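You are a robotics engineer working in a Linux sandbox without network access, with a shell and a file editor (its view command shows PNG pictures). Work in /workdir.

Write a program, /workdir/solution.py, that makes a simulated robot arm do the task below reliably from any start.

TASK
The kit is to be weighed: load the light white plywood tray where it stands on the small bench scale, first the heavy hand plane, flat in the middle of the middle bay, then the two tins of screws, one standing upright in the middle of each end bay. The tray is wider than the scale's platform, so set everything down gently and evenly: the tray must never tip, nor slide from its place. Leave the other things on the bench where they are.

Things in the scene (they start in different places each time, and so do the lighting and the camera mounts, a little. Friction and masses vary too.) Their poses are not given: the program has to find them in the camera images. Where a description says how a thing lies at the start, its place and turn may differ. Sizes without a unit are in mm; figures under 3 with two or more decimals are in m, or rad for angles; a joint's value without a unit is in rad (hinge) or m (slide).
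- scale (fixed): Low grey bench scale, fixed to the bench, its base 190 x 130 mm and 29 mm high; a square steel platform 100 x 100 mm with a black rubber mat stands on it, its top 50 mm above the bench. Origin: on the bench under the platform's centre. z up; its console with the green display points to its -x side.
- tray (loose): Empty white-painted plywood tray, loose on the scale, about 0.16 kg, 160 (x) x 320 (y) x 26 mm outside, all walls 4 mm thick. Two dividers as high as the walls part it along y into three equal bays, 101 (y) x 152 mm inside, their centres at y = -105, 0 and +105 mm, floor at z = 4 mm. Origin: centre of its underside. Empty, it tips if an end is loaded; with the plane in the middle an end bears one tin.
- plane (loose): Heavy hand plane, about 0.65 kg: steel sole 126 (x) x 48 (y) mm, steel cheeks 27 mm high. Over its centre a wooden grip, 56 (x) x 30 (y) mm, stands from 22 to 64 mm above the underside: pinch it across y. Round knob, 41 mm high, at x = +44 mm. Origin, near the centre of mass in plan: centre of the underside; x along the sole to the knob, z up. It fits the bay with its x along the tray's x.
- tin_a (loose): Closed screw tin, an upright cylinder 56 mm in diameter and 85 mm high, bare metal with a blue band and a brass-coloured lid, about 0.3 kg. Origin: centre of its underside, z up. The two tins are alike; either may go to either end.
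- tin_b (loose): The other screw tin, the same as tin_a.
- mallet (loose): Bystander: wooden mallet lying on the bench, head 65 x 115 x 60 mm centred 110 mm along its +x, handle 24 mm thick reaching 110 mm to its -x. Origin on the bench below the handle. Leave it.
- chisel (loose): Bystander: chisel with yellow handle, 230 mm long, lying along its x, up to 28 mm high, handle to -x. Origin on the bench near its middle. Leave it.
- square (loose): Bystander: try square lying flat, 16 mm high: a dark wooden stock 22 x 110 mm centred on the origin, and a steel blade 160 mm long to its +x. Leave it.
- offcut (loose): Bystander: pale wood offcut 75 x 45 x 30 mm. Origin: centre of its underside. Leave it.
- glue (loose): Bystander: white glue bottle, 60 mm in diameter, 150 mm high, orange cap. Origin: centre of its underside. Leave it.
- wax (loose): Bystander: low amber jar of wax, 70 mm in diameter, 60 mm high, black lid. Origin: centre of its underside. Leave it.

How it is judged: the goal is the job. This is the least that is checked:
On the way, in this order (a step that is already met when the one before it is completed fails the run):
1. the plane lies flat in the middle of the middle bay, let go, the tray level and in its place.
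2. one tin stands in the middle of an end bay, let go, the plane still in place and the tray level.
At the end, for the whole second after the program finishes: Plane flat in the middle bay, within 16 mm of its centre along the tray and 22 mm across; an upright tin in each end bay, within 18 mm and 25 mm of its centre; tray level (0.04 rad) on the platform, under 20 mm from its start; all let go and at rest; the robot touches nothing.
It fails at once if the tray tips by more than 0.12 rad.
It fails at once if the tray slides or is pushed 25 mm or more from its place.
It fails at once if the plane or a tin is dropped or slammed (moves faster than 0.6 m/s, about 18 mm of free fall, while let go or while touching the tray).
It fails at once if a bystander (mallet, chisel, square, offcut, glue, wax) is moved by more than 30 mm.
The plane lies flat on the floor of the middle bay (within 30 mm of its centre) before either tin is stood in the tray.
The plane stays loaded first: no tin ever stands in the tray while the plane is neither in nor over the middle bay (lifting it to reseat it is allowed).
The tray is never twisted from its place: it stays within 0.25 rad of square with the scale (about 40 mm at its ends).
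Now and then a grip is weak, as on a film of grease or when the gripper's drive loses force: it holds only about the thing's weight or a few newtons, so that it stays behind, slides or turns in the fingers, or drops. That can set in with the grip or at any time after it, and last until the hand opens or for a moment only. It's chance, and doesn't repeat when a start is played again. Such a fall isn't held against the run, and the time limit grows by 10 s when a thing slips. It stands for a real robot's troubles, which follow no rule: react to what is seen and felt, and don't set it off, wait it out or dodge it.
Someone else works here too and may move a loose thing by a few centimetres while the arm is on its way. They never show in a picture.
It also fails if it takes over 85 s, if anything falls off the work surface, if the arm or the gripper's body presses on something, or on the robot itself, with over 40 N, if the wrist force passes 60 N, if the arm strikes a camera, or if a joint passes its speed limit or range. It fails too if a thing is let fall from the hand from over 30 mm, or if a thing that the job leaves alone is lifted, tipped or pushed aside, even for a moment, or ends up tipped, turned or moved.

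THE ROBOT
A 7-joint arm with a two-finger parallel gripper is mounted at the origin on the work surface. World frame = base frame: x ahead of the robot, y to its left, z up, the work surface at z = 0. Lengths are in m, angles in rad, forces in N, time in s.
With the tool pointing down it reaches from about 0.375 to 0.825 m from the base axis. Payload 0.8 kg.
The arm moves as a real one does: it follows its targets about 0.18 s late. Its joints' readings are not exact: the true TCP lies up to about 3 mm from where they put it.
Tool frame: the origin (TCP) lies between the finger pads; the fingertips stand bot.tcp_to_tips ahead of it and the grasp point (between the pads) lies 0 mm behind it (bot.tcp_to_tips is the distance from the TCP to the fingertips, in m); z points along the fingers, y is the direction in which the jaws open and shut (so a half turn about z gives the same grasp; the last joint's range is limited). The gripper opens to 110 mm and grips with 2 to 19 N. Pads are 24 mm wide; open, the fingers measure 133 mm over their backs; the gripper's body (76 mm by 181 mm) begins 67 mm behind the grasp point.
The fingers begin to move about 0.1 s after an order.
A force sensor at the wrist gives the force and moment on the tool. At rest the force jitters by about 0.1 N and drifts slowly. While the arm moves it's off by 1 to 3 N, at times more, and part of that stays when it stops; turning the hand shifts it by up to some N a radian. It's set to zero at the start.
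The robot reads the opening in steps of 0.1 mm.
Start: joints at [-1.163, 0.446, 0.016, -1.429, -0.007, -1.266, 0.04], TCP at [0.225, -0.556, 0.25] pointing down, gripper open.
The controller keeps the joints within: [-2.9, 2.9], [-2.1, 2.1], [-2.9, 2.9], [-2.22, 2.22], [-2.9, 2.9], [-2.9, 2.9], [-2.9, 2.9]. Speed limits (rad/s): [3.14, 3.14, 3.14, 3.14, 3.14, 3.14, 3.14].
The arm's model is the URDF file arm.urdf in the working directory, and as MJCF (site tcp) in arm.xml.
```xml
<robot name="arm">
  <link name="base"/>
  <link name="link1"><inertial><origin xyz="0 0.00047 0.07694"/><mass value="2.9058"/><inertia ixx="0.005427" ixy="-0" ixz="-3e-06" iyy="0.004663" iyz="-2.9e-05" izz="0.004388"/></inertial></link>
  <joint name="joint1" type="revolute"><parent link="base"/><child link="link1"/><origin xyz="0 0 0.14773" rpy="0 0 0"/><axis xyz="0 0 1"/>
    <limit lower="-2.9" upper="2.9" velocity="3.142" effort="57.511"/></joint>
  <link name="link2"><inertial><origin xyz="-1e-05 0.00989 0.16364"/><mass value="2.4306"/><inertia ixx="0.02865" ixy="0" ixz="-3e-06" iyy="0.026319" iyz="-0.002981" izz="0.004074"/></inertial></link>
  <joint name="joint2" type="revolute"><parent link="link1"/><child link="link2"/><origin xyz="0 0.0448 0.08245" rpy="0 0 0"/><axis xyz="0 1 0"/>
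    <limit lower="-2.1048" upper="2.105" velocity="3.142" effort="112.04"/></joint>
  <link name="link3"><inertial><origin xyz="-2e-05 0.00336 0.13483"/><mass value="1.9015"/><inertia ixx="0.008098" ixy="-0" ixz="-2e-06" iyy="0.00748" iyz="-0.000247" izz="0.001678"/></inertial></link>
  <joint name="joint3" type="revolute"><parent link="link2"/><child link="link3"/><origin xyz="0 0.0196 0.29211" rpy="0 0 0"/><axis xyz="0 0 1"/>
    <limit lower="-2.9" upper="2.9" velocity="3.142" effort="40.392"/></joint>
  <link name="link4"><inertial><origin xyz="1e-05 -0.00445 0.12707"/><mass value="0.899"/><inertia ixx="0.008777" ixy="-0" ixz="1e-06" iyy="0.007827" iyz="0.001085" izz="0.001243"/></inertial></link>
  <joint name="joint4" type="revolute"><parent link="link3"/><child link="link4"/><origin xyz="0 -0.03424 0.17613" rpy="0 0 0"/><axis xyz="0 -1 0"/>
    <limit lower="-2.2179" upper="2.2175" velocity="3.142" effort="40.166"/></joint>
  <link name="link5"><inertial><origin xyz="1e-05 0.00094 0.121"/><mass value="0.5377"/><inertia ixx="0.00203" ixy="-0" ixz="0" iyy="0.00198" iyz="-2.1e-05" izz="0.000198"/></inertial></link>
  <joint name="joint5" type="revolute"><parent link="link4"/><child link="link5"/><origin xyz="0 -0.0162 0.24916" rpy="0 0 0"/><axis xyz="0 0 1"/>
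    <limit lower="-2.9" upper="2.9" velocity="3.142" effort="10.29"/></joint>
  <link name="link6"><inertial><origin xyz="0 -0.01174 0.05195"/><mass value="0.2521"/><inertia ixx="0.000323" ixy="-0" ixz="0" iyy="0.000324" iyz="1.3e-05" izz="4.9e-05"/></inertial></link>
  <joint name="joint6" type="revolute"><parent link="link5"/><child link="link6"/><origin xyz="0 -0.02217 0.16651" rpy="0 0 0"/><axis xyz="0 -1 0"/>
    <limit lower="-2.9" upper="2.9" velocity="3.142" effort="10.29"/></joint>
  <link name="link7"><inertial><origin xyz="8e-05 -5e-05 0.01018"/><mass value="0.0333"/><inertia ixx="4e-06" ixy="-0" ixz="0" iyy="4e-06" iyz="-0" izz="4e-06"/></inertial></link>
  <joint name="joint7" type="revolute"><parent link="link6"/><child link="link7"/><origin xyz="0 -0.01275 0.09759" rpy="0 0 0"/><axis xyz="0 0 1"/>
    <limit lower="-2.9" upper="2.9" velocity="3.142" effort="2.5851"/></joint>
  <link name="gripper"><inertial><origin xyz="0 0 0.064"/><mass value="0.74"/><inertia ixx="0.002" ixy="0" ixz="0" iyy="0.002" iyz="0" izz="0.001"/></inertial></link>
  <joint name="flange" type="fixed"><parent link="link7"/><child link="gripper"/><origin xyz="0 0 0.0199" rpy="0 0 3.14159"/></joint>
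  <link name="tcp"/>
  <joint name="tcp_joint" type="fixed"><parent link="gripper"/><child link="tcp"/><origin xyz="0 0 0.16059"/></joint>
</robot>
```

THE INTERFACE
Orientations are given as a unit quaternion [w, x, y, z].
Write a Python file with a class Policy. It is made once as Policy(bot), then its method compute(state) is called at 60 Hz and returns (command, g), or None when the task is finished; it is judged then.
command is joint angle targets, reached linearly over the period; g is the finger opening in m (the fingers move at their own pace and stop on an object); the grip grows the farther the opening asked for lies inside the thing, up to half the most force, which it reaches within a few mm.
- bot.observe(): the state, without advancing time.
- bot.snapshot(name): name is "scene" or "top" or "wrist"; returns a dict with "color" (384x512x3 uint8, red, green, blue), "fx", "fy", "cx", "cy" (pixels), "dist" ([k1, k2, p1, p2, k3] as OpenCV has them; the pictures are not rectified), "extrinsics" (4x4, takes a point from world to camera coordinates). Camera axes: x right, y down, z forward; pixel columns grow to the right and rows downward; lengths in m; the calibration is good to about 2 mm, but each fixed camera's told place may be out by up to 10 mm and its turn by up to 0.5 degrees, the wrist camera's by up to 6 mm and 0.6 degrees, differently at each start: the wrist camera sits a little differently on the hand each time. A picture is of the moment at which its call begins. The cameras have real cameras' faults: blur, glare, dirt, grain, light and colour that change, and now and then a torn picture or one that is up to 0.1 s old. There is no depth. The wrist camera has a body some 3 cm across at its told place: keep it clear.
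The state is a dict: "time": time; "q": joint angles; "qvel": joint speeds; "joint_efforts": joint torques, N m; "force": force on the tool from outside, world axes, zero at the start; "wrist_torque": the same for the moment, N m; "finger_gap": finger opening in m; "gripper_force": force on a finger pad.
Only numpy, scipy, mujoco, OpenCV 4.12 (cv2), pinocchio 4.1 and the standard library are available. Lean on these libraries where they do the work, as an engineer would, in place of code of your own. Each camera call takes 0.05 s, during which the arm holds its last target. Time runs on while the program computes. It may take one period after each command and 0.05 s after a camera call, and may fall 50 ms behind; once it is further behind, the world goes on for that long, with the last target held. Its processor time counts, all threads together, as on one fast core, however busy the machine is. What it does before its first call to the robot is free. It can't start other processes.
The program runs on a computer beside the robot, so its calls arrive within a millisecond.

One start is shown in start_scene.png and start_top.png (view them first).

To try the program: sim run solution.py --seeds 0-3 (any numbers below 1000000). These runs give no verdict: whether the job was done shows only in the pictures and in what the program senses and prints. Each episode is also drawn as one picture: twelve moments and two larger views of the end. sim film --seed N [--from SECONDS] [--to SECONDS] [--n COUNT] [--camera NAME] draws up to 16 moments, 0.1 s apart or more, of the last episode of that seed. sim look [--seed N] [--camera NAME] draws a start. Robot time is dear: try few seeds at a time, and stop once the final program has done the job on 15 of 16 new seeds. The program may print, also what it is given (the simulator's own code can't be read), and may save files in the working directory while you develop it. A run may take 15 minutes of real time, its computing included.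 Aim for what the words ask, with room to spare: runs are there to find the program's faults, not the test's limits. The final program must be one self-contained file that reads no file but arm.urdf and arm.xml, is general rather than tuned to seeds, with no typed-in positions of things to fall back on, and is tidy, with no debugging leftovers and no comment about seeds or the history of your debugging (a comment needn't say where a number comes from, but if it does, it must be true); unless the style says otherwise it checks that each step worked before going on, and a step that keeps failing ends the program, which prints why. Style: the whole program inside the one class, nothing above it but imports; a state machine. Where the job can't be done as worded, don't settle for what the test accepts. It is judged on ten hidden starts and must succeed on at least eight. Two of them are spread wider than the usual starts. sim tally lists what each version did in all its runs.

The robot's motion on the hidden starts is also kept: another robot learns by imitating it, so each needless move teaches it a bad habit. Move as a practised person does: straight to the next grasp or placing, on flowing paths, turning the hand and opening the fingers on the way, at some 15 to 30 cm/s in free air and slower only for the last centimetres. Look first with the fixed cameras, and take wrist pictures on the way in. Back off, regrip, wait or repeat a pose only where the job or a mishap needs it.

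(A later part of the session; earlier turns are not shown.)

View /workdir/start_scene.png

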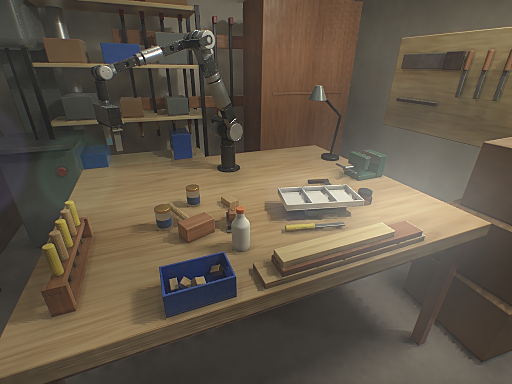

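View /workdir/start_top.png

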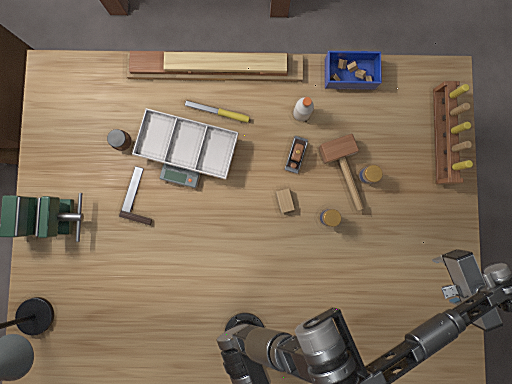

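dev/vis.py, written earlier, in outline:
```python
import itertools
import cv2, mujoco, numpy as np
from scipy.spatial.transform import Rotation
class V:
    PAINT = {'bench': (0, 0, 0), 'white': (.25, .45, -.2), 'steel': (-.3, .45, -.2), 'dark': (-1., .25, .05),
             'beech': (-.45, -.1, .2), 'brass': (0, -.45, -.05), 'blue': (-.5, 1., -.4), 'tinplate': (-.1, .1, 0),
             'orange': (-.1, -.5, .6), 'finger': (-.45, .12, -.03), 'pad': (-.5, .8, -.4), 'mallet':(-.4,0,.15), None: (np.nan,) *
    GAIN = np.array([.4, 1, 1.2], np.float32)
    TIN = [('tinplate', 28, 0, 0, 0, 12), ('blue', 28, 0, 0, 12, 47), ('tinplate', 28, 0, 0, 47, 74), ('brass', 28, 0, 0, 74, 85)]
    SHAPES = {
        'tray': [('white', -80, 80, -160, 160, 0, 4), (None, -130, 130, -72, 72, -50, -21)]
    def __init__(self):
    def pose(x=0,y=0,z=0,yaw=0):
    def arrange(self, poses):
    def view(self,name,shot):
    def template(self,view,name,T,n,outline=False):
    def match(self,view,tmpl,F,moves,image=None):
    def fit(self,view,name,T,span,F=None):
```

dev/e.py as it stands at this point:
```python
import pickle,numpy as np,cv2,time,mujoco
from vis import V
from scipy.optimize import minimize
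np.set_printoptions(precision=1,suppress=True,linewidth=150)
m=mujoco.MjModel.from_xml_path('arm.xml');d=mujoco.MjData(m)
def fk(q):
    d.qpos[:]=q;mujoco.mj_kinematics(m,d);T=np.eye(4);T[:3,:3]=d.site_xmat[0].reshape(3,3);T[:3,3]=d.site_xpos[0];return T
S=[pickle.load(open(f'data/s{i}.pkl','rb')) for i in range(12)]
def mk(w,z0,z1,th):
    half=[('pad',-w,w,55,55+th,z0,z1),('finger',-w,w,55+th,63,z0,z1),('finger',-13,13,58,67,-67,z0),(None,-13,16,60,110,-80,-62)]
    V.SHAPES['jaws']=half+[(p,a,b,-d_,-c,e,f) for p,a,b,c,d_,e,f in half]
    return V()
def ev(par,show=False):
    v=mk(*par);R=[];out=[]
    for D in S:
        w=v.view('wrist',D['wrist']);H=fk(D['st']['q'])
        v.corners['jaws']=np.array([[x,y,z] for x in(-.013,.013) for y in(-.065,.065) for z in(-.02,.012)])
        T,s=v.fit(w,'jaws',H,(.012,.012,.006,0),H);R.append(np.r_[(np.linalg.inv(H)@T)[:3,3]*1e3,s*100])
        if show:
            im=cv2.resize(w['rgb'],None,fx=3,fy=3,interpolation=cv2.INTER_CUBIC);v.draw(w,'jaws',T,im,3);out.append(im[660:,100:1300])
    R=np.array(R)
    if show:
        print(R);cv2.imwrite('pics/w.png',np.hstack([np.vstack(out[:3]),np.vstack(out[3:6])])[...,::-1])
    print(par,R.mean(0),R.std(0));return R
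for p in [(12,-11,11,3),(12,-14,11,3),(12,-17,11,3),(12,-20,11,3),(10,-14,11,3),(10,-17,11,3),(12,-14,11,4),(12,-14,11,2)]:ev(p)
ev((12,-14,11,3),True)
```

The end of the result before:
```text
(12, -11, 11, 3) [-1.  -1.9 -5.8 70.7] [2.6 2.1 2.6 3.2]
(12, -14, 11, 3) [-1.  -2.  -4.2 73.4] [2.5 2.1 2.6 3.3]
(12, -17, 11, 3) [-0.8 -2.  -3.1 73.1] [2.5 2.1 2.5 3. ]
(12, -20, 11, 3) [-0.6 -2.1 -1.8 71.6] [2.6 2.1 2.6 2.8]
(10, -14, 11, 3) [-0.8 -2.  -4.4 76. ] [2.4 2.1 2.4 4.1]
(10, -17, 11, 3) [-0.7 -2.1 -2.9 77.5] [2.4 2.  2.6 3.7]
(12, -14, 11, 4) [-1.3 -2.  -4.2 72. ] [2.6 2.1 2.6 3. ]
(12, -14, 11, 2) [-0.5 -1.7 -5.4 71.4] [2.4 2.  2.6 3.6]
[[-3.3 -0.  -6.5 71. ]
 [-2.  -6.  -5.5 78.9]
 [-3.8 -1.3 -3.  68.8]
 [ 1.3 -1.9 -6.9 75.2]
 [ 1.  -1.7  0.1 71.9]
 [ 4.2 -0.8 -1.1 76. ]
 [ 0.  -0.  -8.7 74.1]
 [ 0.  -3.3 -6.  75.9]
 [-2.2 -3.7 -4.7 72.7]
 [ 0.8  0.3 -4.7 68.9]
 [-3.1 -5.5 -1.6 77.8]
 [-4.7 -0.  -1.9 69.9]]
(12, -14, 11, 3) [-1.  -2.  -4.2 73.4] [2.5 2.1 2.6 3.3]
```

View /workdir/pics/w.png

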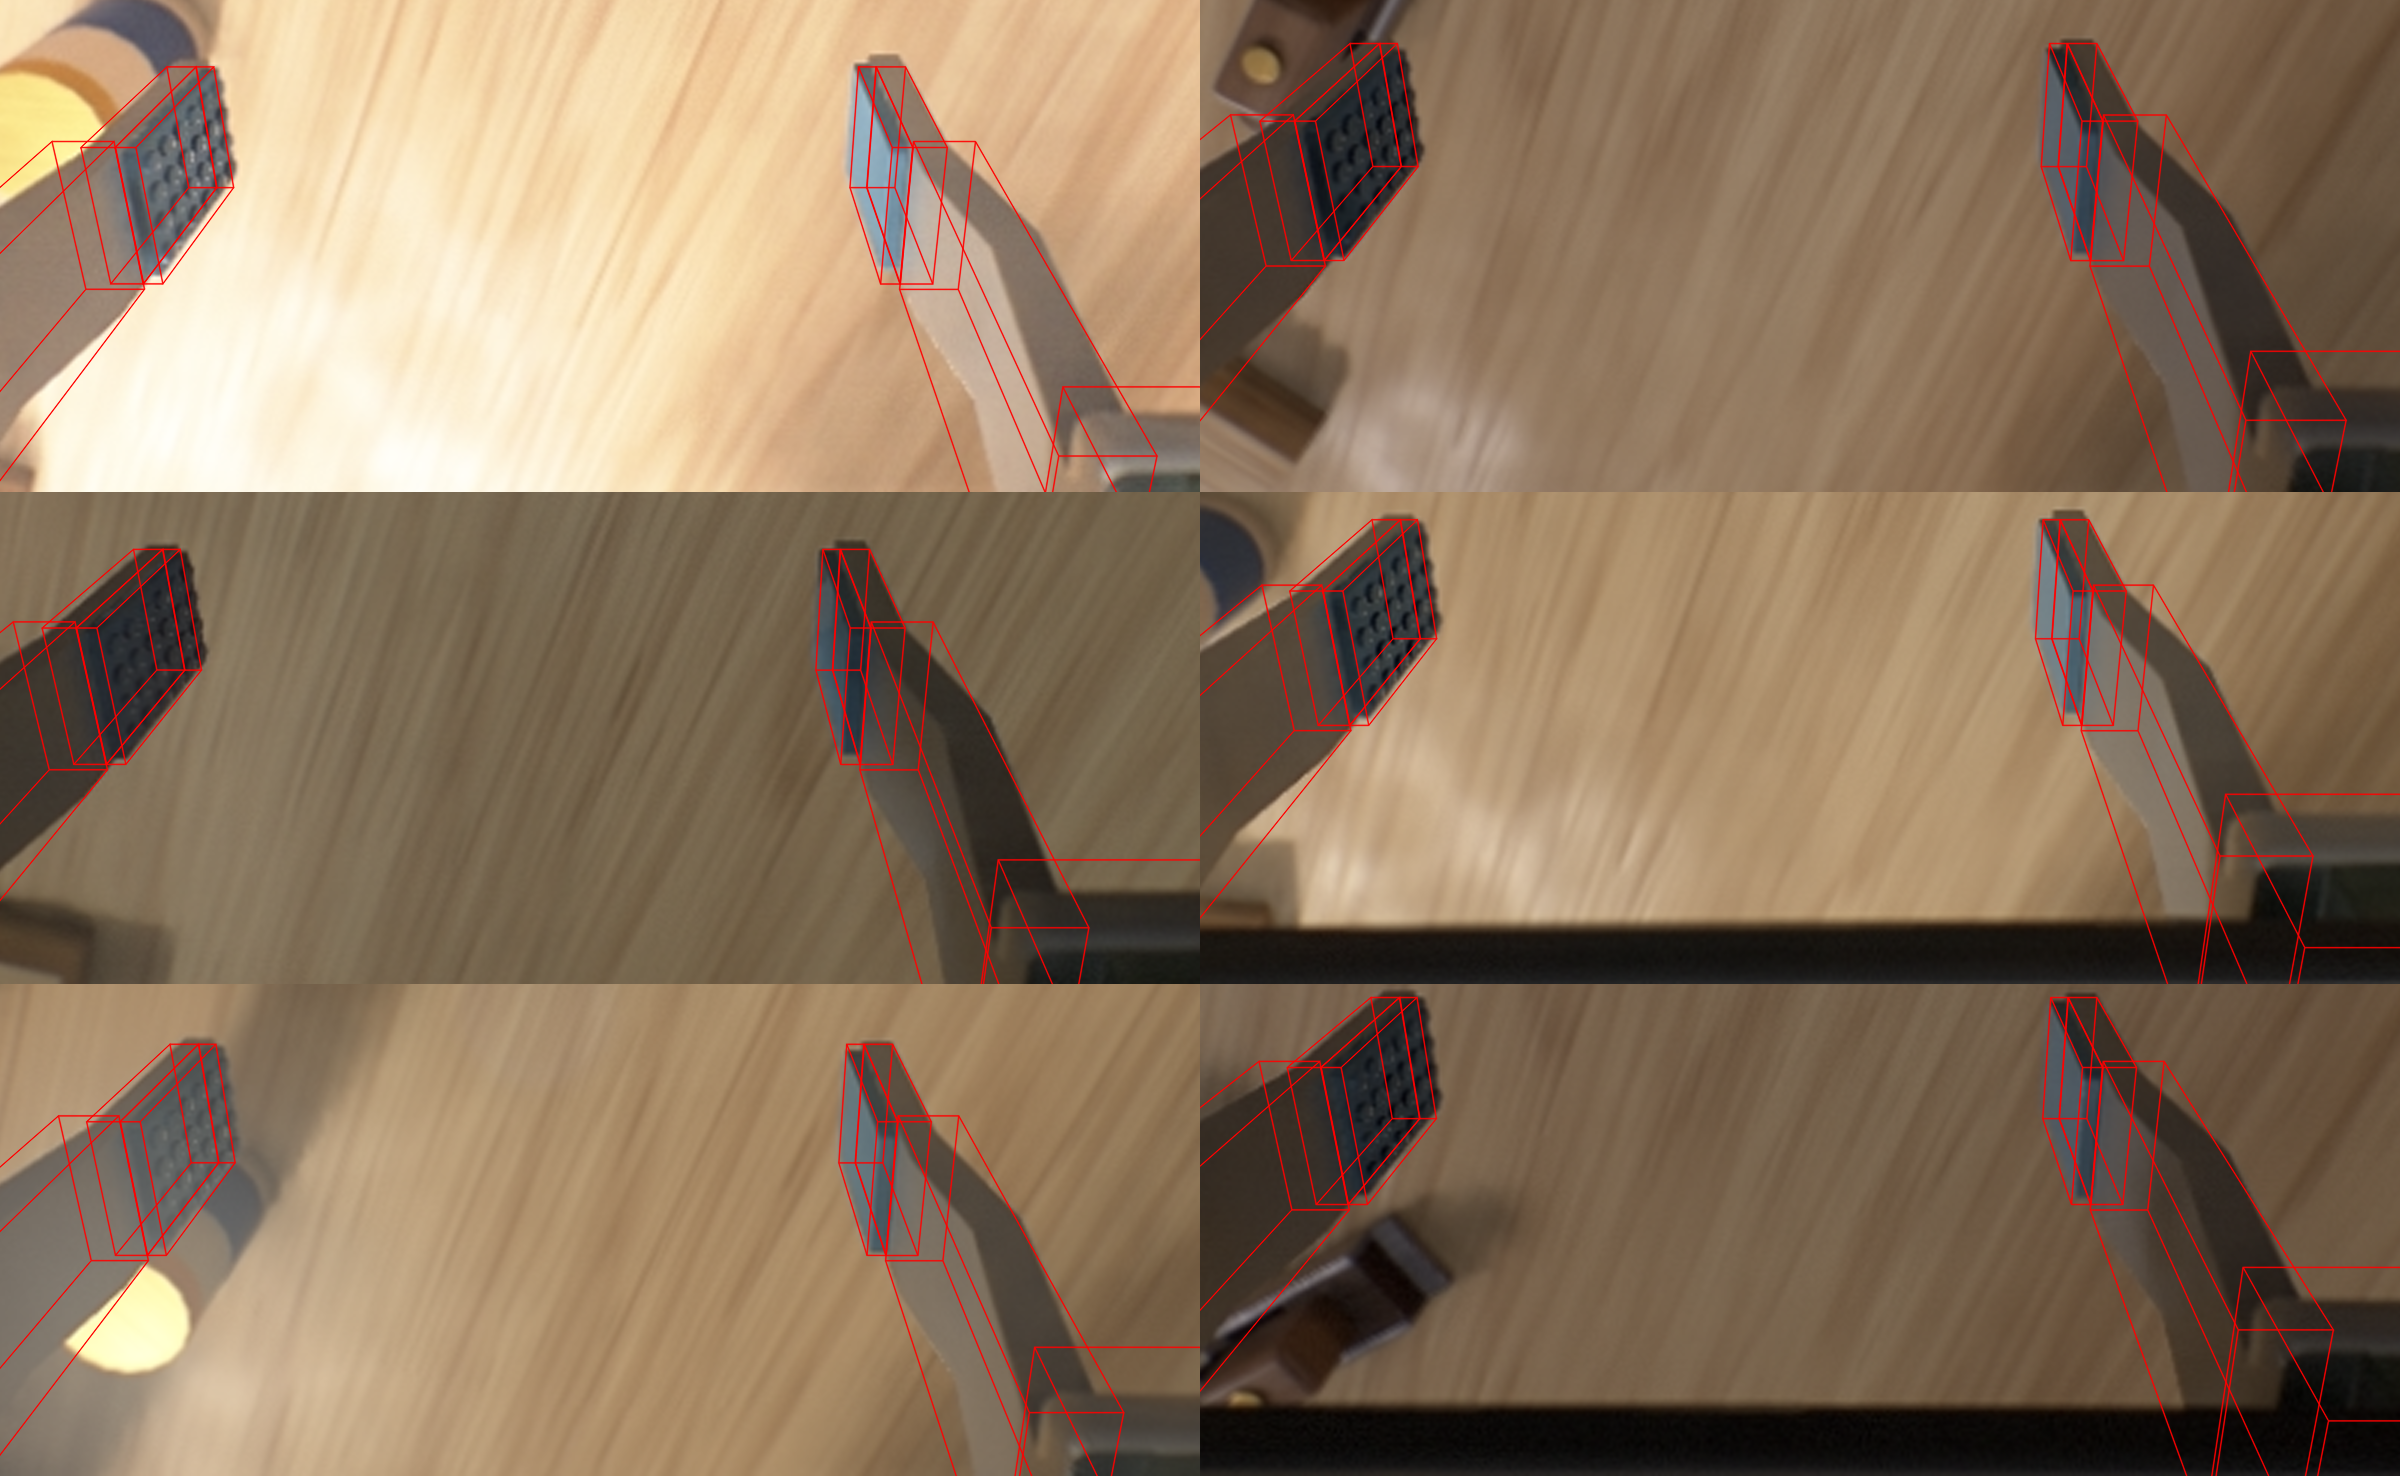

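```bash
cd /workdir; cat > dev/e2.py <<'E'
exec(open('dev/e.py').read().split('def mk')[0])
def mk(w,z0,z1,yi,th,yo):
    half=[('pad',-w,w,yi,yi+th,z0,z1),('finger',-w-1,w+1,yi+th,yo,z0,z1+1),('finger',-12,12,59,67,-62,z0),(None,-13,14,60,110,-80,-62)]
    V.SHAPES['jaws']=half+[(p,a,b,-d_,-c,e,f) for p,a,b,c,d_,e,f in half]
    return V()
exec('def ev'+open('dev/e.py').read().split('def ev')[1].split('for p in')[0])
for w in(9,10,11):
  for z0,z1 in((-17,10),(-15,8),(-17,7),(-19,8),(-21,10)):
    for yi,th,yo in((55,3,63),(55,4,63),(56,3,64)): ev((w,z0,z1,yi,th,yo))
E
OMP_NUM_THREADS=1 python dev/e2.py
cat > dev/f.py <<'E'
import pickle,numpy as np,cv2,time,mujoco
from vis import V
from scipy.ndimage import maximum_filter
np.set_printoptions(precision=2,suppress=True,linewidth=150)
v=V()
def sweep(view,name,yaws,z,count):
    xs,ys=np.meshgrid(np.arange(.2,.92,.01),np.arange(-.7,.7,.01));cells=np.c_[xs.ravel(),ys.ravel()]
    c=np.c_[cells,np.full(len(cells),z+.035),np.ones(len(cells))]@view['P'].T;uv=(c[:,:2]/c[:,2:]).astype(np.float32)
    r=np.hypot(*cells.T)
    if 'sal' not in view:
        small=cv2.resize(view['image'],None,fx=1/4,fy=1/4,interpolation=cv2.INTER_AREA)
        q=cv2.convertScaleAbs(small,alpha=60,beta=60);bg=cv2.medianBlur(q,41)
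        view['sal']=cv2.dilate(np.linalg.norm(q.astype(np.float32)-bg,axis=2)/60,np.ones((2,2)))
    sal=cv2.remap(view['sal'],uv[None,:,0]/4,uv[None,:,1]/4,cv2.INTER_LINEAR)[0]*(r>.3)*(r<.92)
    idx=np.argsort(-sal)[:2000];cells=cells[idx]
    sc=[]
    for yaw in yaws:
        F=v.pose(.55,0,z,yaw);t=v.template(view,name,F,11)
        sc.append(v.match(view,t,v.pose(.55,0,z),np.c_[cells-[.55,0],np.zeros((len(cells),2))]))
    sc=np.array(sc);b=sc.max(0);out=[]
    for _ in range(count):
        i=b.argmax();out.append(v.pose(*cells[i],z,yaws[sc[:,i].argmax()]));b[np.linalg.norm(cells-cells[i],axis=1)<.05]=-1
    return out
ims=[]
for i in range(12):
    D=pickle.load(open(f'data/s{i}.pkl','rb'));t0=time.process_time()
    W=[v.view(n,D[n]) for n in('top','scene')];print('seed',i)
    I=[cv2.resize(w['rgb'],None,fx=2,fy=2,interpolation=cv2.INTER_CUBIC) for w in W]
    for name,z,ny,k in(('tray',.05,12,1),('glue',0,1,1),('tin_a',0,1,2),('plane',0,10,1),('mallet',0,6,1)):
        res=[]
        for T in sweep(W[0],name,np.arange(ny)*np.pi/ny,z,k+2):
            T,s=v.fit(W[0],name,T,(.012,.012,0,.14*(ny>1)));T2,s2=v.fit(W[1],name,T,(.03,.024,0,.14*(ny>1)));res.append((s+s2,s,s2,T,T2))
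        res.sort(key=lambda r:-r[0]);print('  ',name,' | '.join('%.2f %.2f %s d%s'%(r[1],r[2],r[3][:2,3],((r[4]-r[3])[:2,3]*1e3).round().astype(int)) for r in res))
        for r in res[:k]:
            v.draw(W[0],name,r[3],I[0],2);v.draw(W[1],name,r[4],I[1],2)
    print('   t',time.process_time()-t0);ims.append(np.vstack([I[0][140:500,180:900],I[1][300:540,160:880]]))
cv2.imwrite('pics/w.png',np.vstack([np.hstack(ims[r*3:r*3+3]) for r in range(4)])[...,::-1])
E
OMP_NUM_THREADS=1 python dev/f.py
```

View /workdir/pics/w.png

```text
(9, -17, 10, 55, 3, 63) [-0.8 -1.9 -2.8 76. ] [2.5 2.1 2.3 3.7]
(9, -17, 10, 55, 4, 63) [-1.4 -2.1 -1.8 77. ] [2.5 2.1 2.5 3.4]
(9, -17, 10, 56, 3, 64) [-2.4 -2.4 -0.2 75.5] [2.5 2.1 2.5 3.5]
(9, -15, 8, 55, 3, 63) [-1.  -2.  -3.4 73.1] [2.3 2.  2.4 3.8]
(9, -15, 8, 55, 4, 63) [-1.7 -2.2 -1.7 75.1] [2.5 2.1 2.5 3.6]
(9, -15, 8, 56, 3, 64) [-2.7 -2.4 -1.1 72.6] [2.5 2.1 2.6 3.4]
(9, -17, 7, 55, 3, 63) [-0.9 -1.9 -1.4 74.3] [2.5 2.1 2.5 3.8]
(9, -17, 7, 55, 4, 63) [-1.6 -2.  -0.6 76. ] [2.5 2.1 2.5 3.8]
(9, -17, 7, 56, 3, 64) [-2.6 -2.4  0.6 73.2] [2.5 2.1 2.5 3.7]
(9, -19, 8, 55, 3, 63) [-0.9 -1.9 -0.6 76.5] [2.4 2.1 2.6 3.3]
(9, -19, 8, 55, 4, 63) [-1.4 -2.2  0.1 77.5] [2.4 2.  2.6 3.2]
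(9, -19, 8, 56, 3, 64) [-2.3 -2.4  1.8 76.2] [2.6 2.1 2.6 3.5]
(9, -21, 10, 55, 3, 63) [-0.6 -2.1 -0.7 75.4] [2.5 2.1 2.5 2.8]
(9, -21, 10, 55, 4, 63) [-1.1 -2.1  0.2 75.7] [2.5 2.  2.5 2.8]
(9, -21, 10, 56, 3, 64) [-2.1 -2.4  1.7 75.7] [2.5 2.1 2.6 2.6]
(10, -17, 10, 55, 3, 63) [-0.9 -2.  -2.6 77.8] [2.5 2.1 2.4 3.7]
(10, -17, 10, 55, 4, 63) [-1.4 -2.1 -1.5 78. ] [2.4 2.1 2.5 3.3]
(10, -17, 10, 56, 3, 64) [-2.3 -2.3  0.  78.1] [2.6 2.1 2.6 3.5]
(10, -15, 8, 55, 3, 63) [-1.1 -2.  -2.8 74.7] [2.4 2.1 2.5 3.6]
(10, -15, 8, 55, 4, 63) [-1.6 -2.1 -1.6 76.2] [2.4 2.1 2.4 3.5]
(10, -15, 8, 56, 3, 64) [-2.5 -2.4 -0.7 74.9] [2.5 2.1 2.4 3.5]
(10, -17, 7, 55, 3, 63) [-1. -2. -1. 76.] [2.5 2.1 2.5 3.8]
(10, -17, 7, 55, 4, 63) [-1.6 -2.2  0.1 77.3] [2.5 2.1 2.6 3.5]
(10, -17, 7, 56, 3, 64) [-2.4 -2.4  1.1 75.8] [2.5 2.2 2.6 3.5]
(10, -19, 8, 55, 3, 63) [-0.9 -2.  -0.5 78.1] [2.6 2.1 2.6 3.4]
(10, -19, 8, 55, 4, 63) [-1.5 -2.2  0.4 78.3] [2.6 2.1 2.6 3.1]
(10, -19, 8, 56, 3, 64) [-2.3 -2.3  2.  78.2] [2.6 2.2 2.6 3.3]
(10, -21, 10, 55, 3, 63) [-0.8 -2.  -0.8 76.6] [2.4 2.1 2.6 3.5]
(10, -21, 10, 55, 4, 63) [-1.3 -2.1  0.2 76.3] [2.5 2.  2.6 2.9]
(10, -21, 10, 56, 3, 64) [-2.2 -2.5  1.7 77.5] [2.5 2.  2.7 2.9]
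(11, -17, 10, 55, 3, 63) [-0.8 -2.  -2.6 76.3] [2.4 2.1 2.5 3.4]
(11, -17, 10, 55, 4, 63) [-1.4 -2.2 -1.5 76.3] [2.5 2.1 2.5 3.1]
(11, -17, 10, 56, 3, 64) [-2.4 -2.4  0.2 77.4] [2.6 2.1 2.6 3.4]
(11, -15, 8, 55, 3, 63) [-1.  -2.  -2.5 74.4] [2.6 2.1 2.5 3.5]
(11, -15, 8, 55, 4, 63) [-1.6 -2.  -1.4 75.8] [2.5 2.  2.5 3.4]
(11, -15, 8, 56, 3, 64) [-2.5 -2.4 -0.3 75. ] [2.5 2.1 2.6 3.1]
(11, -17, 7, 55, 3, 63) [-1.1 -2.  -0.9 75.3] [2.6 2.1 2.6 3.6]
(11, -17, 7, 55, 4, 63) [-1.6 -2.1  0.1 76.4] [2.5 2.1 2.6 3.2]
(11, -17, 7, 56, 3, 64) [-2.5 -2.4  1.6 75.7] [2.6 2.1 2.6 3.3]
(11, -19, 8, 55, 3, 63) [-0.9 -2.  -0.4 76.6] [2.5 2.1 2.6 3.3]
(11, -19, 8, 55, 4, 63) [-1.4 -2.2  0.4 76.8] [2.5 2.1 2.5 3.1]
(11, -19, 8, 56, 3, 64) [-2.4 -2.4  2.1 77.8] [2.5 2.1 2.6 3.1]
(11, -21, 10, 55, 3, 63) [-0.9 -2.  -1.  74.5] [2.5 2.2 2.5 3. ]
(11, -21, 10, 55, 4, 63) [-1.3 -2.2  0.1 73.5] [2.4 2.1 2.5 2.7]
(11, -21, 10, 56, 3, 64) [-2.4 -2.4  1.6 76.2] [2.5 2.1 2.6 2.8]
seed 0
   tray 0.53 0.46 [0.52 0.22] d[-37  15] | 0.42 0.34 [0.54 0.24] d[-37 -10] | 0.44 0.26 [0.48 0.14] d[-38  17]
   glue 0.73 0.73 [ 0.81 -0.17] d[-34   9] | 0.43 0.32 [0.6  0.34] d[38 -9] | 0.41 0.07 [0.48 0.42] d[-16 -27]
   tin_a 0.85 0.80 [ 0.55 -0.44] d[-25  -1] | 0.82 0.81 [ 0.39 -0.39] d[-31   0] | 0.39 0.01 [ 0.84 -0.18] d[38 32] | 0.24 0.08 [0.78 0.09] d[38 -1]
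   plane 0.77 0.56 [ 0.53 -0.2 ] d[-31   4] | 0.46 0.36 [ 0.45 -0.57] d[ 5 -9] | 0.47 0.12 [0.77 0.24] d[32 28]
   mallet 0.33 0.44 [ 0.45 -0.62] d[-26  -9] | 0.27 0.44 [ 0.45 -0.61] d[-26 -15] | 0.29 0.17 [ 0.57 -0.67] d[ 28 -21]
   t 0.549955542
seed 1
   tray 0.75 0.72 [0.49 0.26] d[ 15 -20] | 0.50 0.65 [0.47 0.29] d[ 20 -32] | 0.37 0.39 [0.44 0.3 ] d[ 17 -33]
   glue 0.58 0.45 [ 0.78 -0.23] d[ 12 -15] | 0.36 0.47 [0.54 0.33] d[-38 -32] | 0.27 0.06 [ 0.5  -0.22] d[-3 20]
   tin_a 0.78 0.81 [ 0.53 -0.41] d[ 22 -18] | 0.67 0.81 [ 0.6 -0.1] d[ 19 -19] | 0.53 0.44 [0.42 0.46] d[-34 -18] | 0.51 0.19 [0.49 0.45] d[-38 -27]
   plane 0.74 0.64 [ 0.53 -0.23] d[ 18 -17] | 0.39 0.50 [ 0.52 -0.41] d[-32 -17] | 0.34 0.34 [ 0.6  -0.09] d[-26  -9]
   mallet 0.54 0.60 [ 0.41 -0.57] d[ 25 -18] | 0.33 0.30 [0.87 0.36] d[38 27] | 0.23 0.40 [ 0.42 -0.54] d[ 31 -34]
   t 0.6801504599999999
seed 2
   tray 0.81 0.60 [0.47 0.04] d[-25   6] | 0.44 0.51 [0.45 0.08] d[-14 -23] | 0.42 0.53 [0.44 0.02] d[-8 13]
   glue 0.74 0.67 [ 0.78 -0.19] d[-18   7] | 0.37 0.04 [0.5  0.41] d[-38  -4] | 0.27 0.05 [0.57 0.13] d[-38  27]
   tin_a 0.79 0.80 [ 0.35 -0.31] d[-2  4] | 0.75 0.57 [ 0.66 -0.18] d[-9  5] | 0.43 0.22 [0.6  0.53] d[38 20] | 0.42 -0.02 [ 0.81 -0.2 ] d[-38  20]
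   plane 0.75 0.64 [ 0.53 -0.39] d[-4  7] | 0.44 0.42 [ 0.66 -0.18] d[-34  28] | 0.20 0.30 [ 0.6  -0.68] d[-2 23]
   mallet 0.28 0.29 [ 0.57 -0.67] d[-25 -10] | 0.22 0.19 [ 0.44 -0.17] d[ 20 -23] | 0.19 0.17 [ 0.65 -0.68] d[30  7]
   t 0.6244920589999998
seed 3
   tray 0.71 0.43 [0.46 0.22] d[-33  14] | 0.47 0.37 [0.45 0.19] d[-22  32] | 0.40 0.33 [0.46 0.27] d[-38 -27]
   glue 0.72 0.55 [ 0.73 -0.17] d[3 8] | 0.37 0.53 [0.44 0.43] d[-38 -32] | 0.32 0.26 [0.6  0.43] d[ 35 -15]
   tin_a 0.79 0.74 [ 0.49 -0.36] d[8 8] | 0.74 0.51 [ 0.63 -0.17] d[5 7] | 0.37 -0.08 [ 0.76 -0.18] d[-23  19] | 0.25 0.03 [0.72 0.  ] d[-38 -30]
   plane 0.69 0.41 [ 0.38 -0.42] d[6 7] | 0.35 0.41 [ 0.49 -0.36] d[-25   9] | 0.37 0.38 [ 0.63 -0.17] d[-40  25]
   mallet 0.45 0.56 [ 0.54 -0.5 ] d[9 9] | 0.46 0.36 [0.63 0.49] d[16 -6] | 0.39 0.31 [0.63 0.51] d[  7 -32]
   t 0.4784942700000001
seed 4
   tray 0.76 0.53 [0.5  0.15] d[-34  13] | 0.45 0.42 [0.47 0.12] d[-19  32] | 0.41 0.26 [0.47 0.19] d[ 8 31]
   glue 0.71 0.59 [ 0.74 -0.2 ] d[-13   5] | 0.37 0.52 [ 0.86 -0.33] d[ 38 -21] | 0.30 -0.02 [ 0.52 -0.17] d[-36 -11]
   tin_a 0.81 0.82 [ 0.43 -0.35] d[-11  -4] | 0.75 0.64 [ 0.68 -0.14] d[-10   5] | 0.31 0.23 [ 0.55 -0.7 ] d[38 -2] | 0.23 -0.13 [0.72 0.01] d[-17  32]
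   plane 0.68 0.56 [ 0.56 -0.19] d[-8 -3] | 0.37 0.40 [ 0.42 -0.35] d[-33  10] | 0.25 0.37 [ 0.68 -0.15] d[-38  19]
   mallet 0.34 0.27 [0.56 0.45] d[-7 13] | 0.32 0.24 [ 0.51 -0.05] d[23 28] | 0.19 0.19 [0.35 0.52] d[-1 21]
   t 0.47486260000000025
seed 5
   tray 0.76 0.69 [0.62 0.18] d[-8  2] | 0.57 0.67 [0.61 0.19] d[ 0 -2] | 0.36 0.48 [0.63 0.24] d[-34 -33]
   glue 0.73 0.72 [ 0.71 -0.18] d[-11   4] | 0.42 0.25 [ 0.61 -0.3 ] d[-24  31] | 0.38 0.20 [0.72 0.19] d[-38  14]
   tin_a 0.80 0.82 [ 0.63 -0.32] d[ 1 -4] | 0.72 0.78 [ 0.5  -0.21] d[-1 -5] | 0.43 0.10 [0.67 0.54] d[-38  12] | 0.38 -0.01 [ 0.74 -0.2 ] d[-24  10]
   plane 0.75 0.36 [ 0.36 -0.22] d[  4 -11] | 0.42 0.39 [ 0.63 -0.33] d[-28   0] | 0.24 0.44 [ 0.49 -0.23] d[-28  17]
   mallet 0.28 0.31 [ 0.55 -0.47] d[ 15 -33] | 0.33 0.19 [0.88 0.05] d[ 40 -25] | 0.35 0.14 [0.88 0.21] d[ 40 -25]
   t 0.45557431000000026
seed 6
   tray 0.73 0.40 [0.58 0.25] d[-35  25] | 0.42 0.33 [0.56 0.22] d[-7 33] | 0.42 0.23 [0.55 0.28] d[ 23 -19]
   glue 0.74 0.57 [ 0.76 -0.18] d[-4  5] | 0.35 0.19 [0.41 0.42] d[-10  -2] | 0.25 0.11 [ 0.51 -0.21] d[-38 -32]
   tin_a 0.78 0.71 [ 0.4  -0.35] d[5 2] | 0.64 0.27 [ 0.53 -0.09] d[-8  8] | 0.39 0.17 [0.65 0.52] d[-37  24] | 0.21 0.11 [ 0.76 -0.02] d[-21 -26]
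   plane 0.63 0.48 [ 0.52 -0.22] d[0 5] | 0.39 0.05 [0.48 0.43] d[-34  16] | 0.30 0.01 [0.62 0.53] d[ 16 -27]
   mallet 0.21 0.57 [ 0.58 -0.45] d[-3 -8] | 0.23 0.27 [0.61 0.04] d[32 26] | 0.21 0.25 [ 0.57 -0.68] d[-38 -16]
   t 0.5100926899999996
seed 7
   tray 0.81 0.60 [0.61 0.16] d[-21  15] | 0.46 0.42 [0.59 0.19] d[-16 -20] | 0.43 0.39 [0.61 0.2 ] d[-37 -28]
   glue 0.74 0.67 [ 0.77 -0.14] d[-12  12] | 0.40 0.19 [0.5  0.38] d[ 27 -32] | 0.34 0.10 [ 0.36 -0.2 ] d[37 -1]
   tin_a 0.79 0.81 [ 0.63 -0.28] d[-10   8] | 0.64 0.57 [ 0.52 -0.06] d[-14  11] | 0.39 -0.00 [0.73 0.07] d[-38  32] | 0.41 -0.04 [ 0.81 -0.15] d[-38  12]
   plane 0.65 0.57 [ 0.38 -0.24] d[-18   7] | 0.33 0.34 [ 0.63 -0.29] d[-33  23] | 0.26 0.16 [ 0.57 -0.7 ] d[-5 24]
   mallet 0.22 0.25 [ 0.55 -0.67] d[-28  15] | 0.25 0.11 [0.39 0.51] d[21 26] | 0.26 0.05 [0.86 0.17] d[ 40 -25]
   t 0.48310366099999946
seed 8
   tray 0.75 0.38 [0.53 0.18] d[-19  14] | 0.43 0.29 [0.5  0.15] d[15 33] | 0.42 0.22 [0.5  0.22] d[-26 -32]
   glue 0.73 0.51 [ 0.73 -0.2 ] d[15  5] | 0.38 0.27 [0.49 0.44] d[-34 -32] | 0.30 -0.01 [ 0.31 -0.25] d[-20  32]
   tin_a 0.80 0.70 [ 0.63 -0.33] d[19  5] | 0.76 0.70 [ 0.47 -0.25] d[25  3] | 0.42 0.30 [0.77 0.17] d[-31 -32] | 0.30 0.17 [ 0.57 -0.71] d[38 15]
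   plane 0.73 0.52 [ 0.33 -0.29] d[34 -2] | 0.37 0.45 [ 0.63 -0.34] d[-28  -3] | 0.32 0.46 [ 0.47 -0.25] d[-8 15]
   mallet 0.29 0.55 [ 0.54 -0.5 ] d[16  6] | 0.32 0.35 [0.63 0.45] d[ 37 -17] | 0.28 0.05 [ 0.51 -0.04] d[39 23]
   t 0.51527703
seed 9
   tray 0.68 0.63 [0.68 0.19] d[-27   8] | 0.41 0.59 [0.65 0.19] d[0 7] | 0.39 0.27 [0.69 0.15] d[-37  14]
   glue 0.69 0.63 [ 0.8  -0.21] d[-24   4] | 0.34 0.33 [ 0.64 -0.26] d[ -4 -21] | 0.38 -0.08 [0.78 0.08] d[-38 -15]
   tin_a 0.77 0.78 [ 0.31 -0.34] d[-11  -1] | 0.74 0.79 [ 0.67 -0.27] d[-15   0] | 0.41 0.39 [ 0.83 -0.22] d[-30 -32] | 0.38 0.19 [0.81 0.08] d[24 32]
   plane 0.66 0.60 [ 0.46 -0.25] d[-15  -2] | 0.33 0.33 [0.78 0.18] d[32  6] | 0.26 0.31 [0.57 0.43] d[34 26]
   mallet 0.27 0.32 [ 0.9  -0.15] d[26  1] | 0.34 0.23 [0.59 0.47] d[-12  23] | 0.30 0.24 [0.3  0.36] d[11  2]
   t 0.5185868899999999
seed 10
   tray 0.81 0.61 [0.58 0.22] d[-10  16] | 0.43 0.37 [0.57 0.27] d[-30 -24] | 0.39 0.34 [0.53 0.2 ] d[-4 17]
   glue 0.72 0.67 [ 0.75 -0.19] d[-2 11] | 0.42 0.18 [0.49 0.3 ] d[32 21] | 0.41 0.08 [0.55 0.38] d[-31 -32]
   tin_a 0.82 0.82 [ 0.59 -0.36] d[5 6] | 0.61 0.80 [ 0.45 -0.1 ] d[3 7] | 0.23 -0.04 [ 0.69 -0.04] d[-38 -10] | 0.21 -0.04 [0.69 0.  ] d[-38  -9]
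   plane 0.74 0.61 [ 0.43 -0.22] d[7 7] | 0.36 0.39 [ 0.59 -0.36] d[-39  11] | 0.28 0.37 [ 0.52 -0.53] d[ 22 -11]
   mallet 0.38 0.58 [ 0.52 -0.5 ] d[11  5] | 0.31 0.21 [ 0.57 -0.67] d[-35  24] | 0.23 0.16 [0.54 0.03] d[ 18 -32]
   t 0.5355187800000003
seed 11
   tray 0.42 0.30 [0.57 0.08] d[-12  32] | 0.33 0.08 [ 0.26 -0.45] d[ -5 -27] | 0.30 0.02 [ 0.26 -0.38] d[13 34]
   glue 0.70 0.52 [ 0.77 -0.24] d[-7 -1] | 0.34 0.50 [ 0.86 -0.33] d[ 38 -26] | 0.28 0.08 [ 0.52 -0.27] d[38 32]
   tin_a 0.79 0.82 [ 0.5  -0.45] d[ 5 -7] | 0.77 0.80 [ 0.39 -0.35] d[ 4 -6] | 0.40 0.29 [ 0.55 -0.28] d[38 16] | 0.33 -0.13 [0.67 0.  ] d[-33 -32]
   plane 0.67 0.58 [ 0.54 -0.29] d[ 3 -8] | 0.33 0.43 [ 0.5  -0.45] d[-37 -30] | 0.24 0.36 [ 0.38 -0.36] d[-39  10]
   mallet 0.28 0.36 [ 0.54 -0.3 ] d[21 10] | 0.24 0.22 [ 0.41 -0.14] d[ 28 -10] | 0.26 0.16 [ 0.88 -0.16] d[33  1]
   t 0.4850686789999994
```

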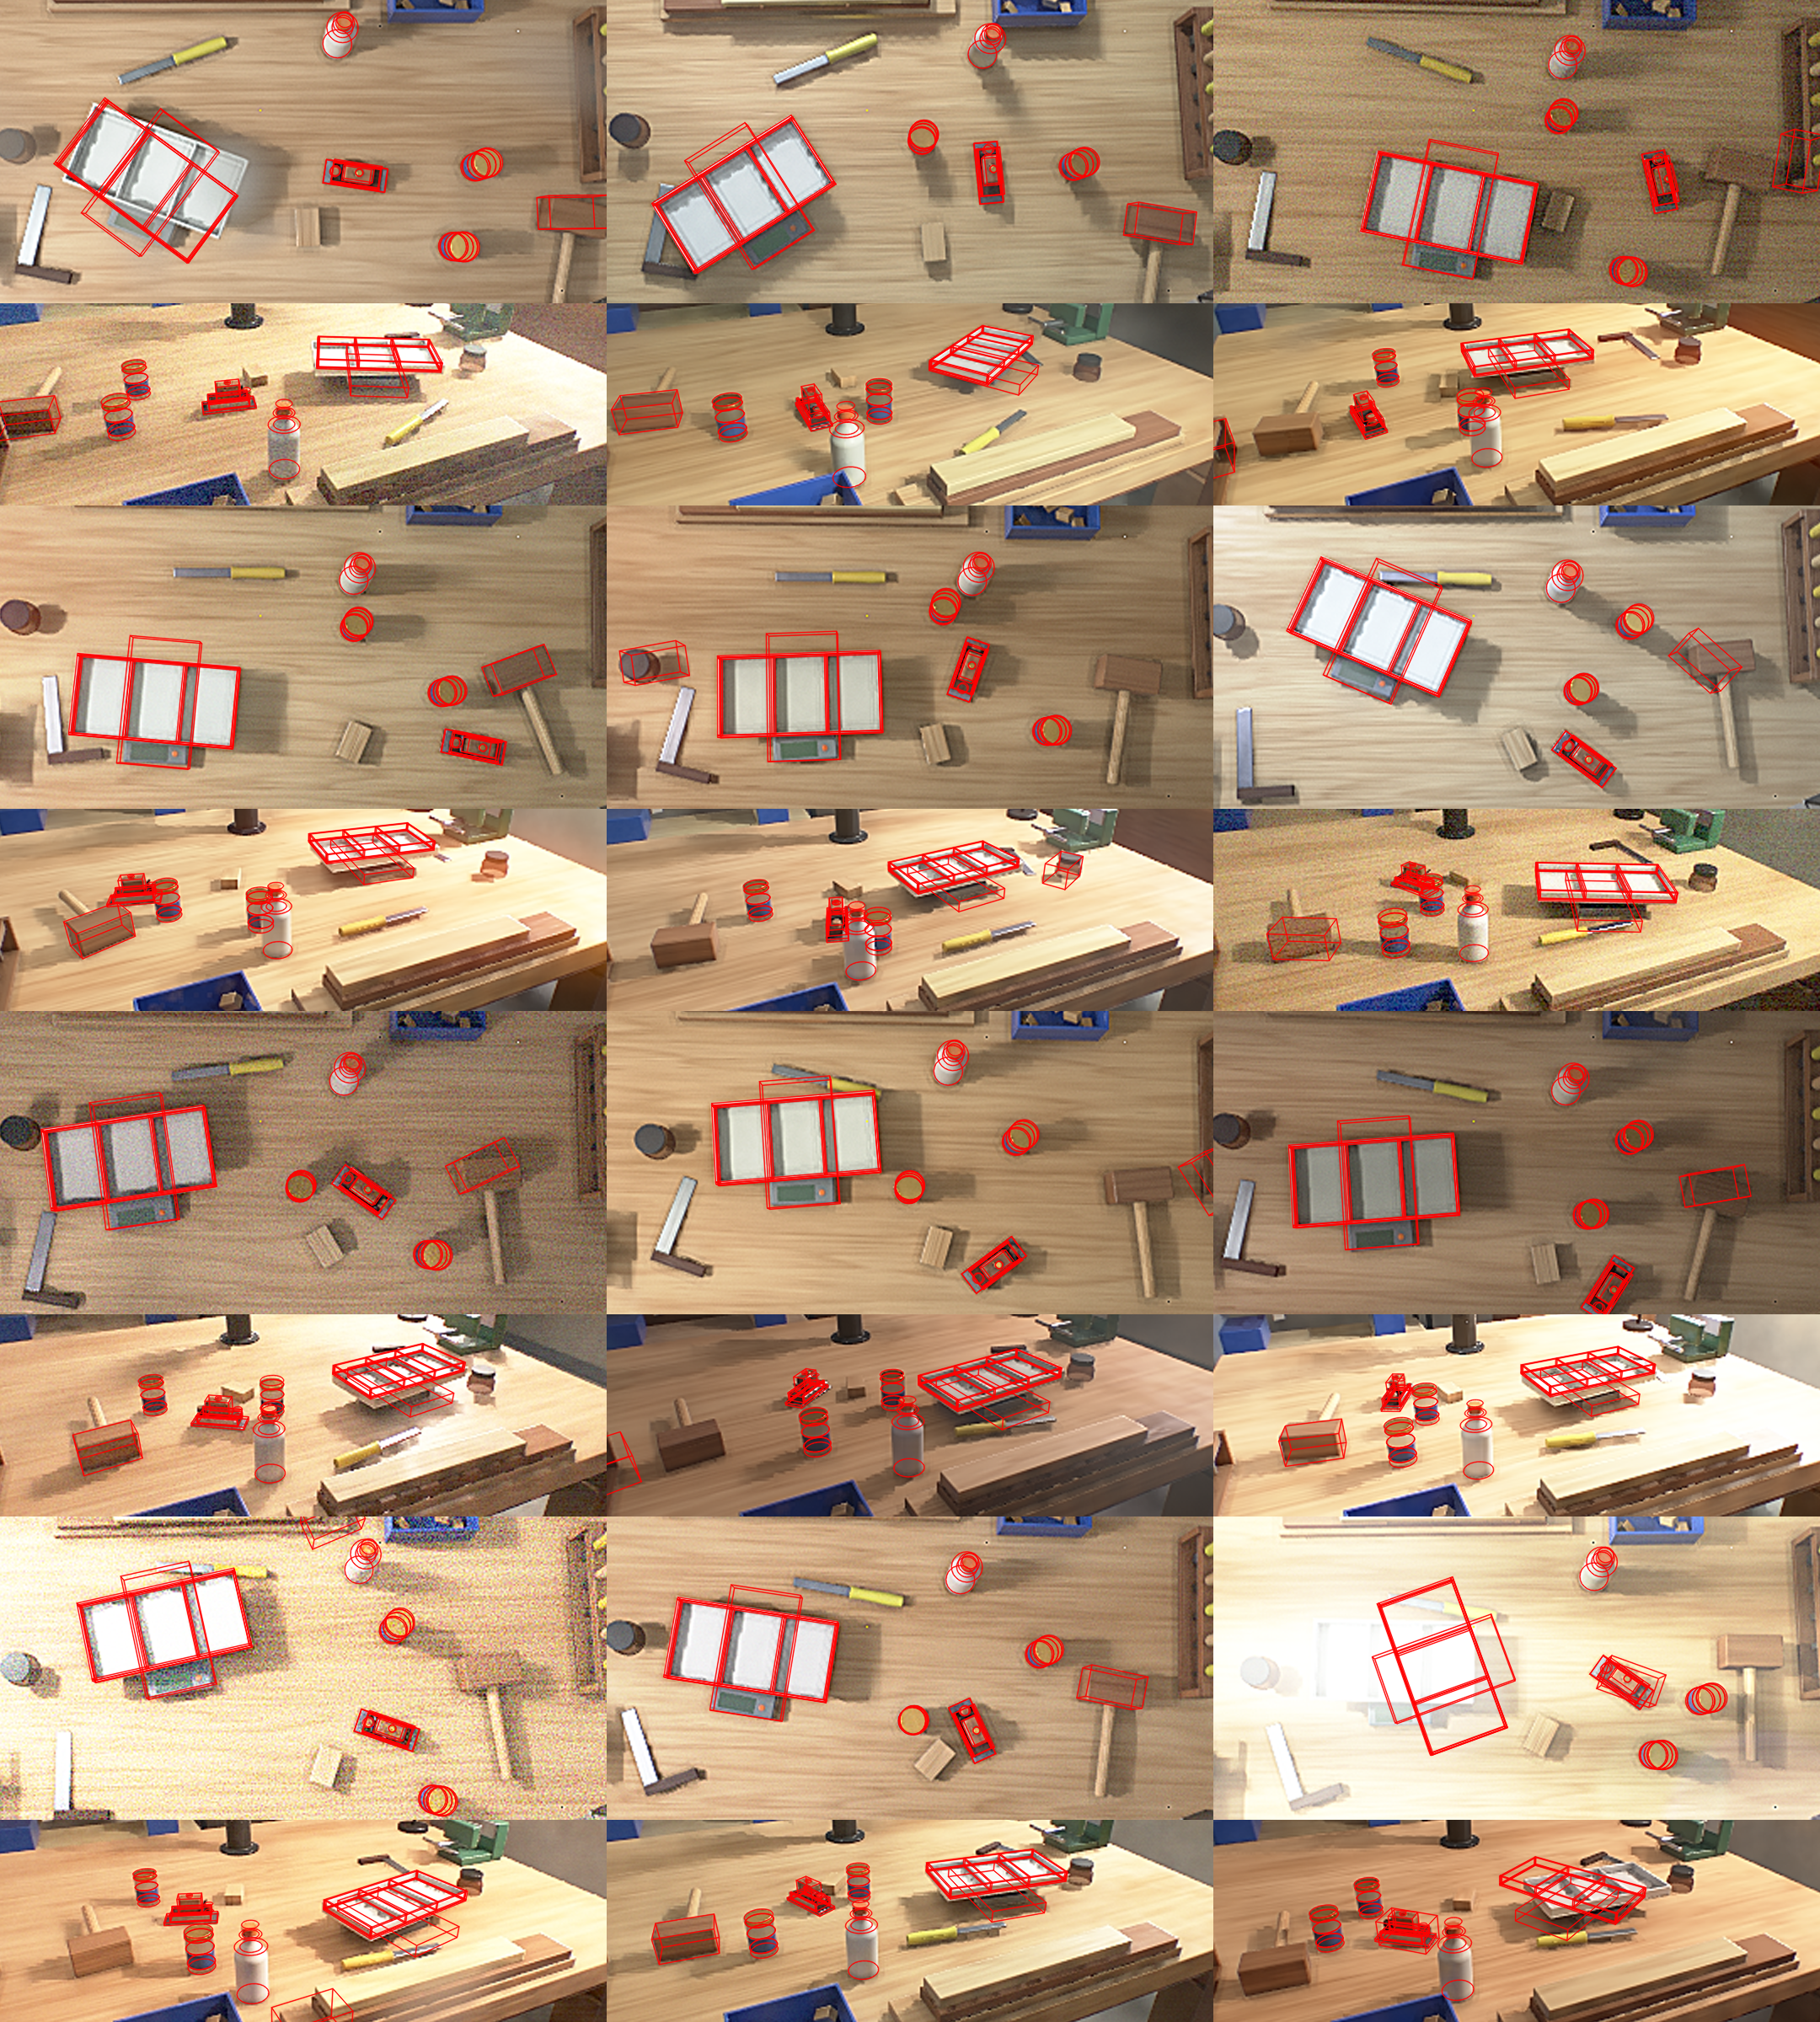

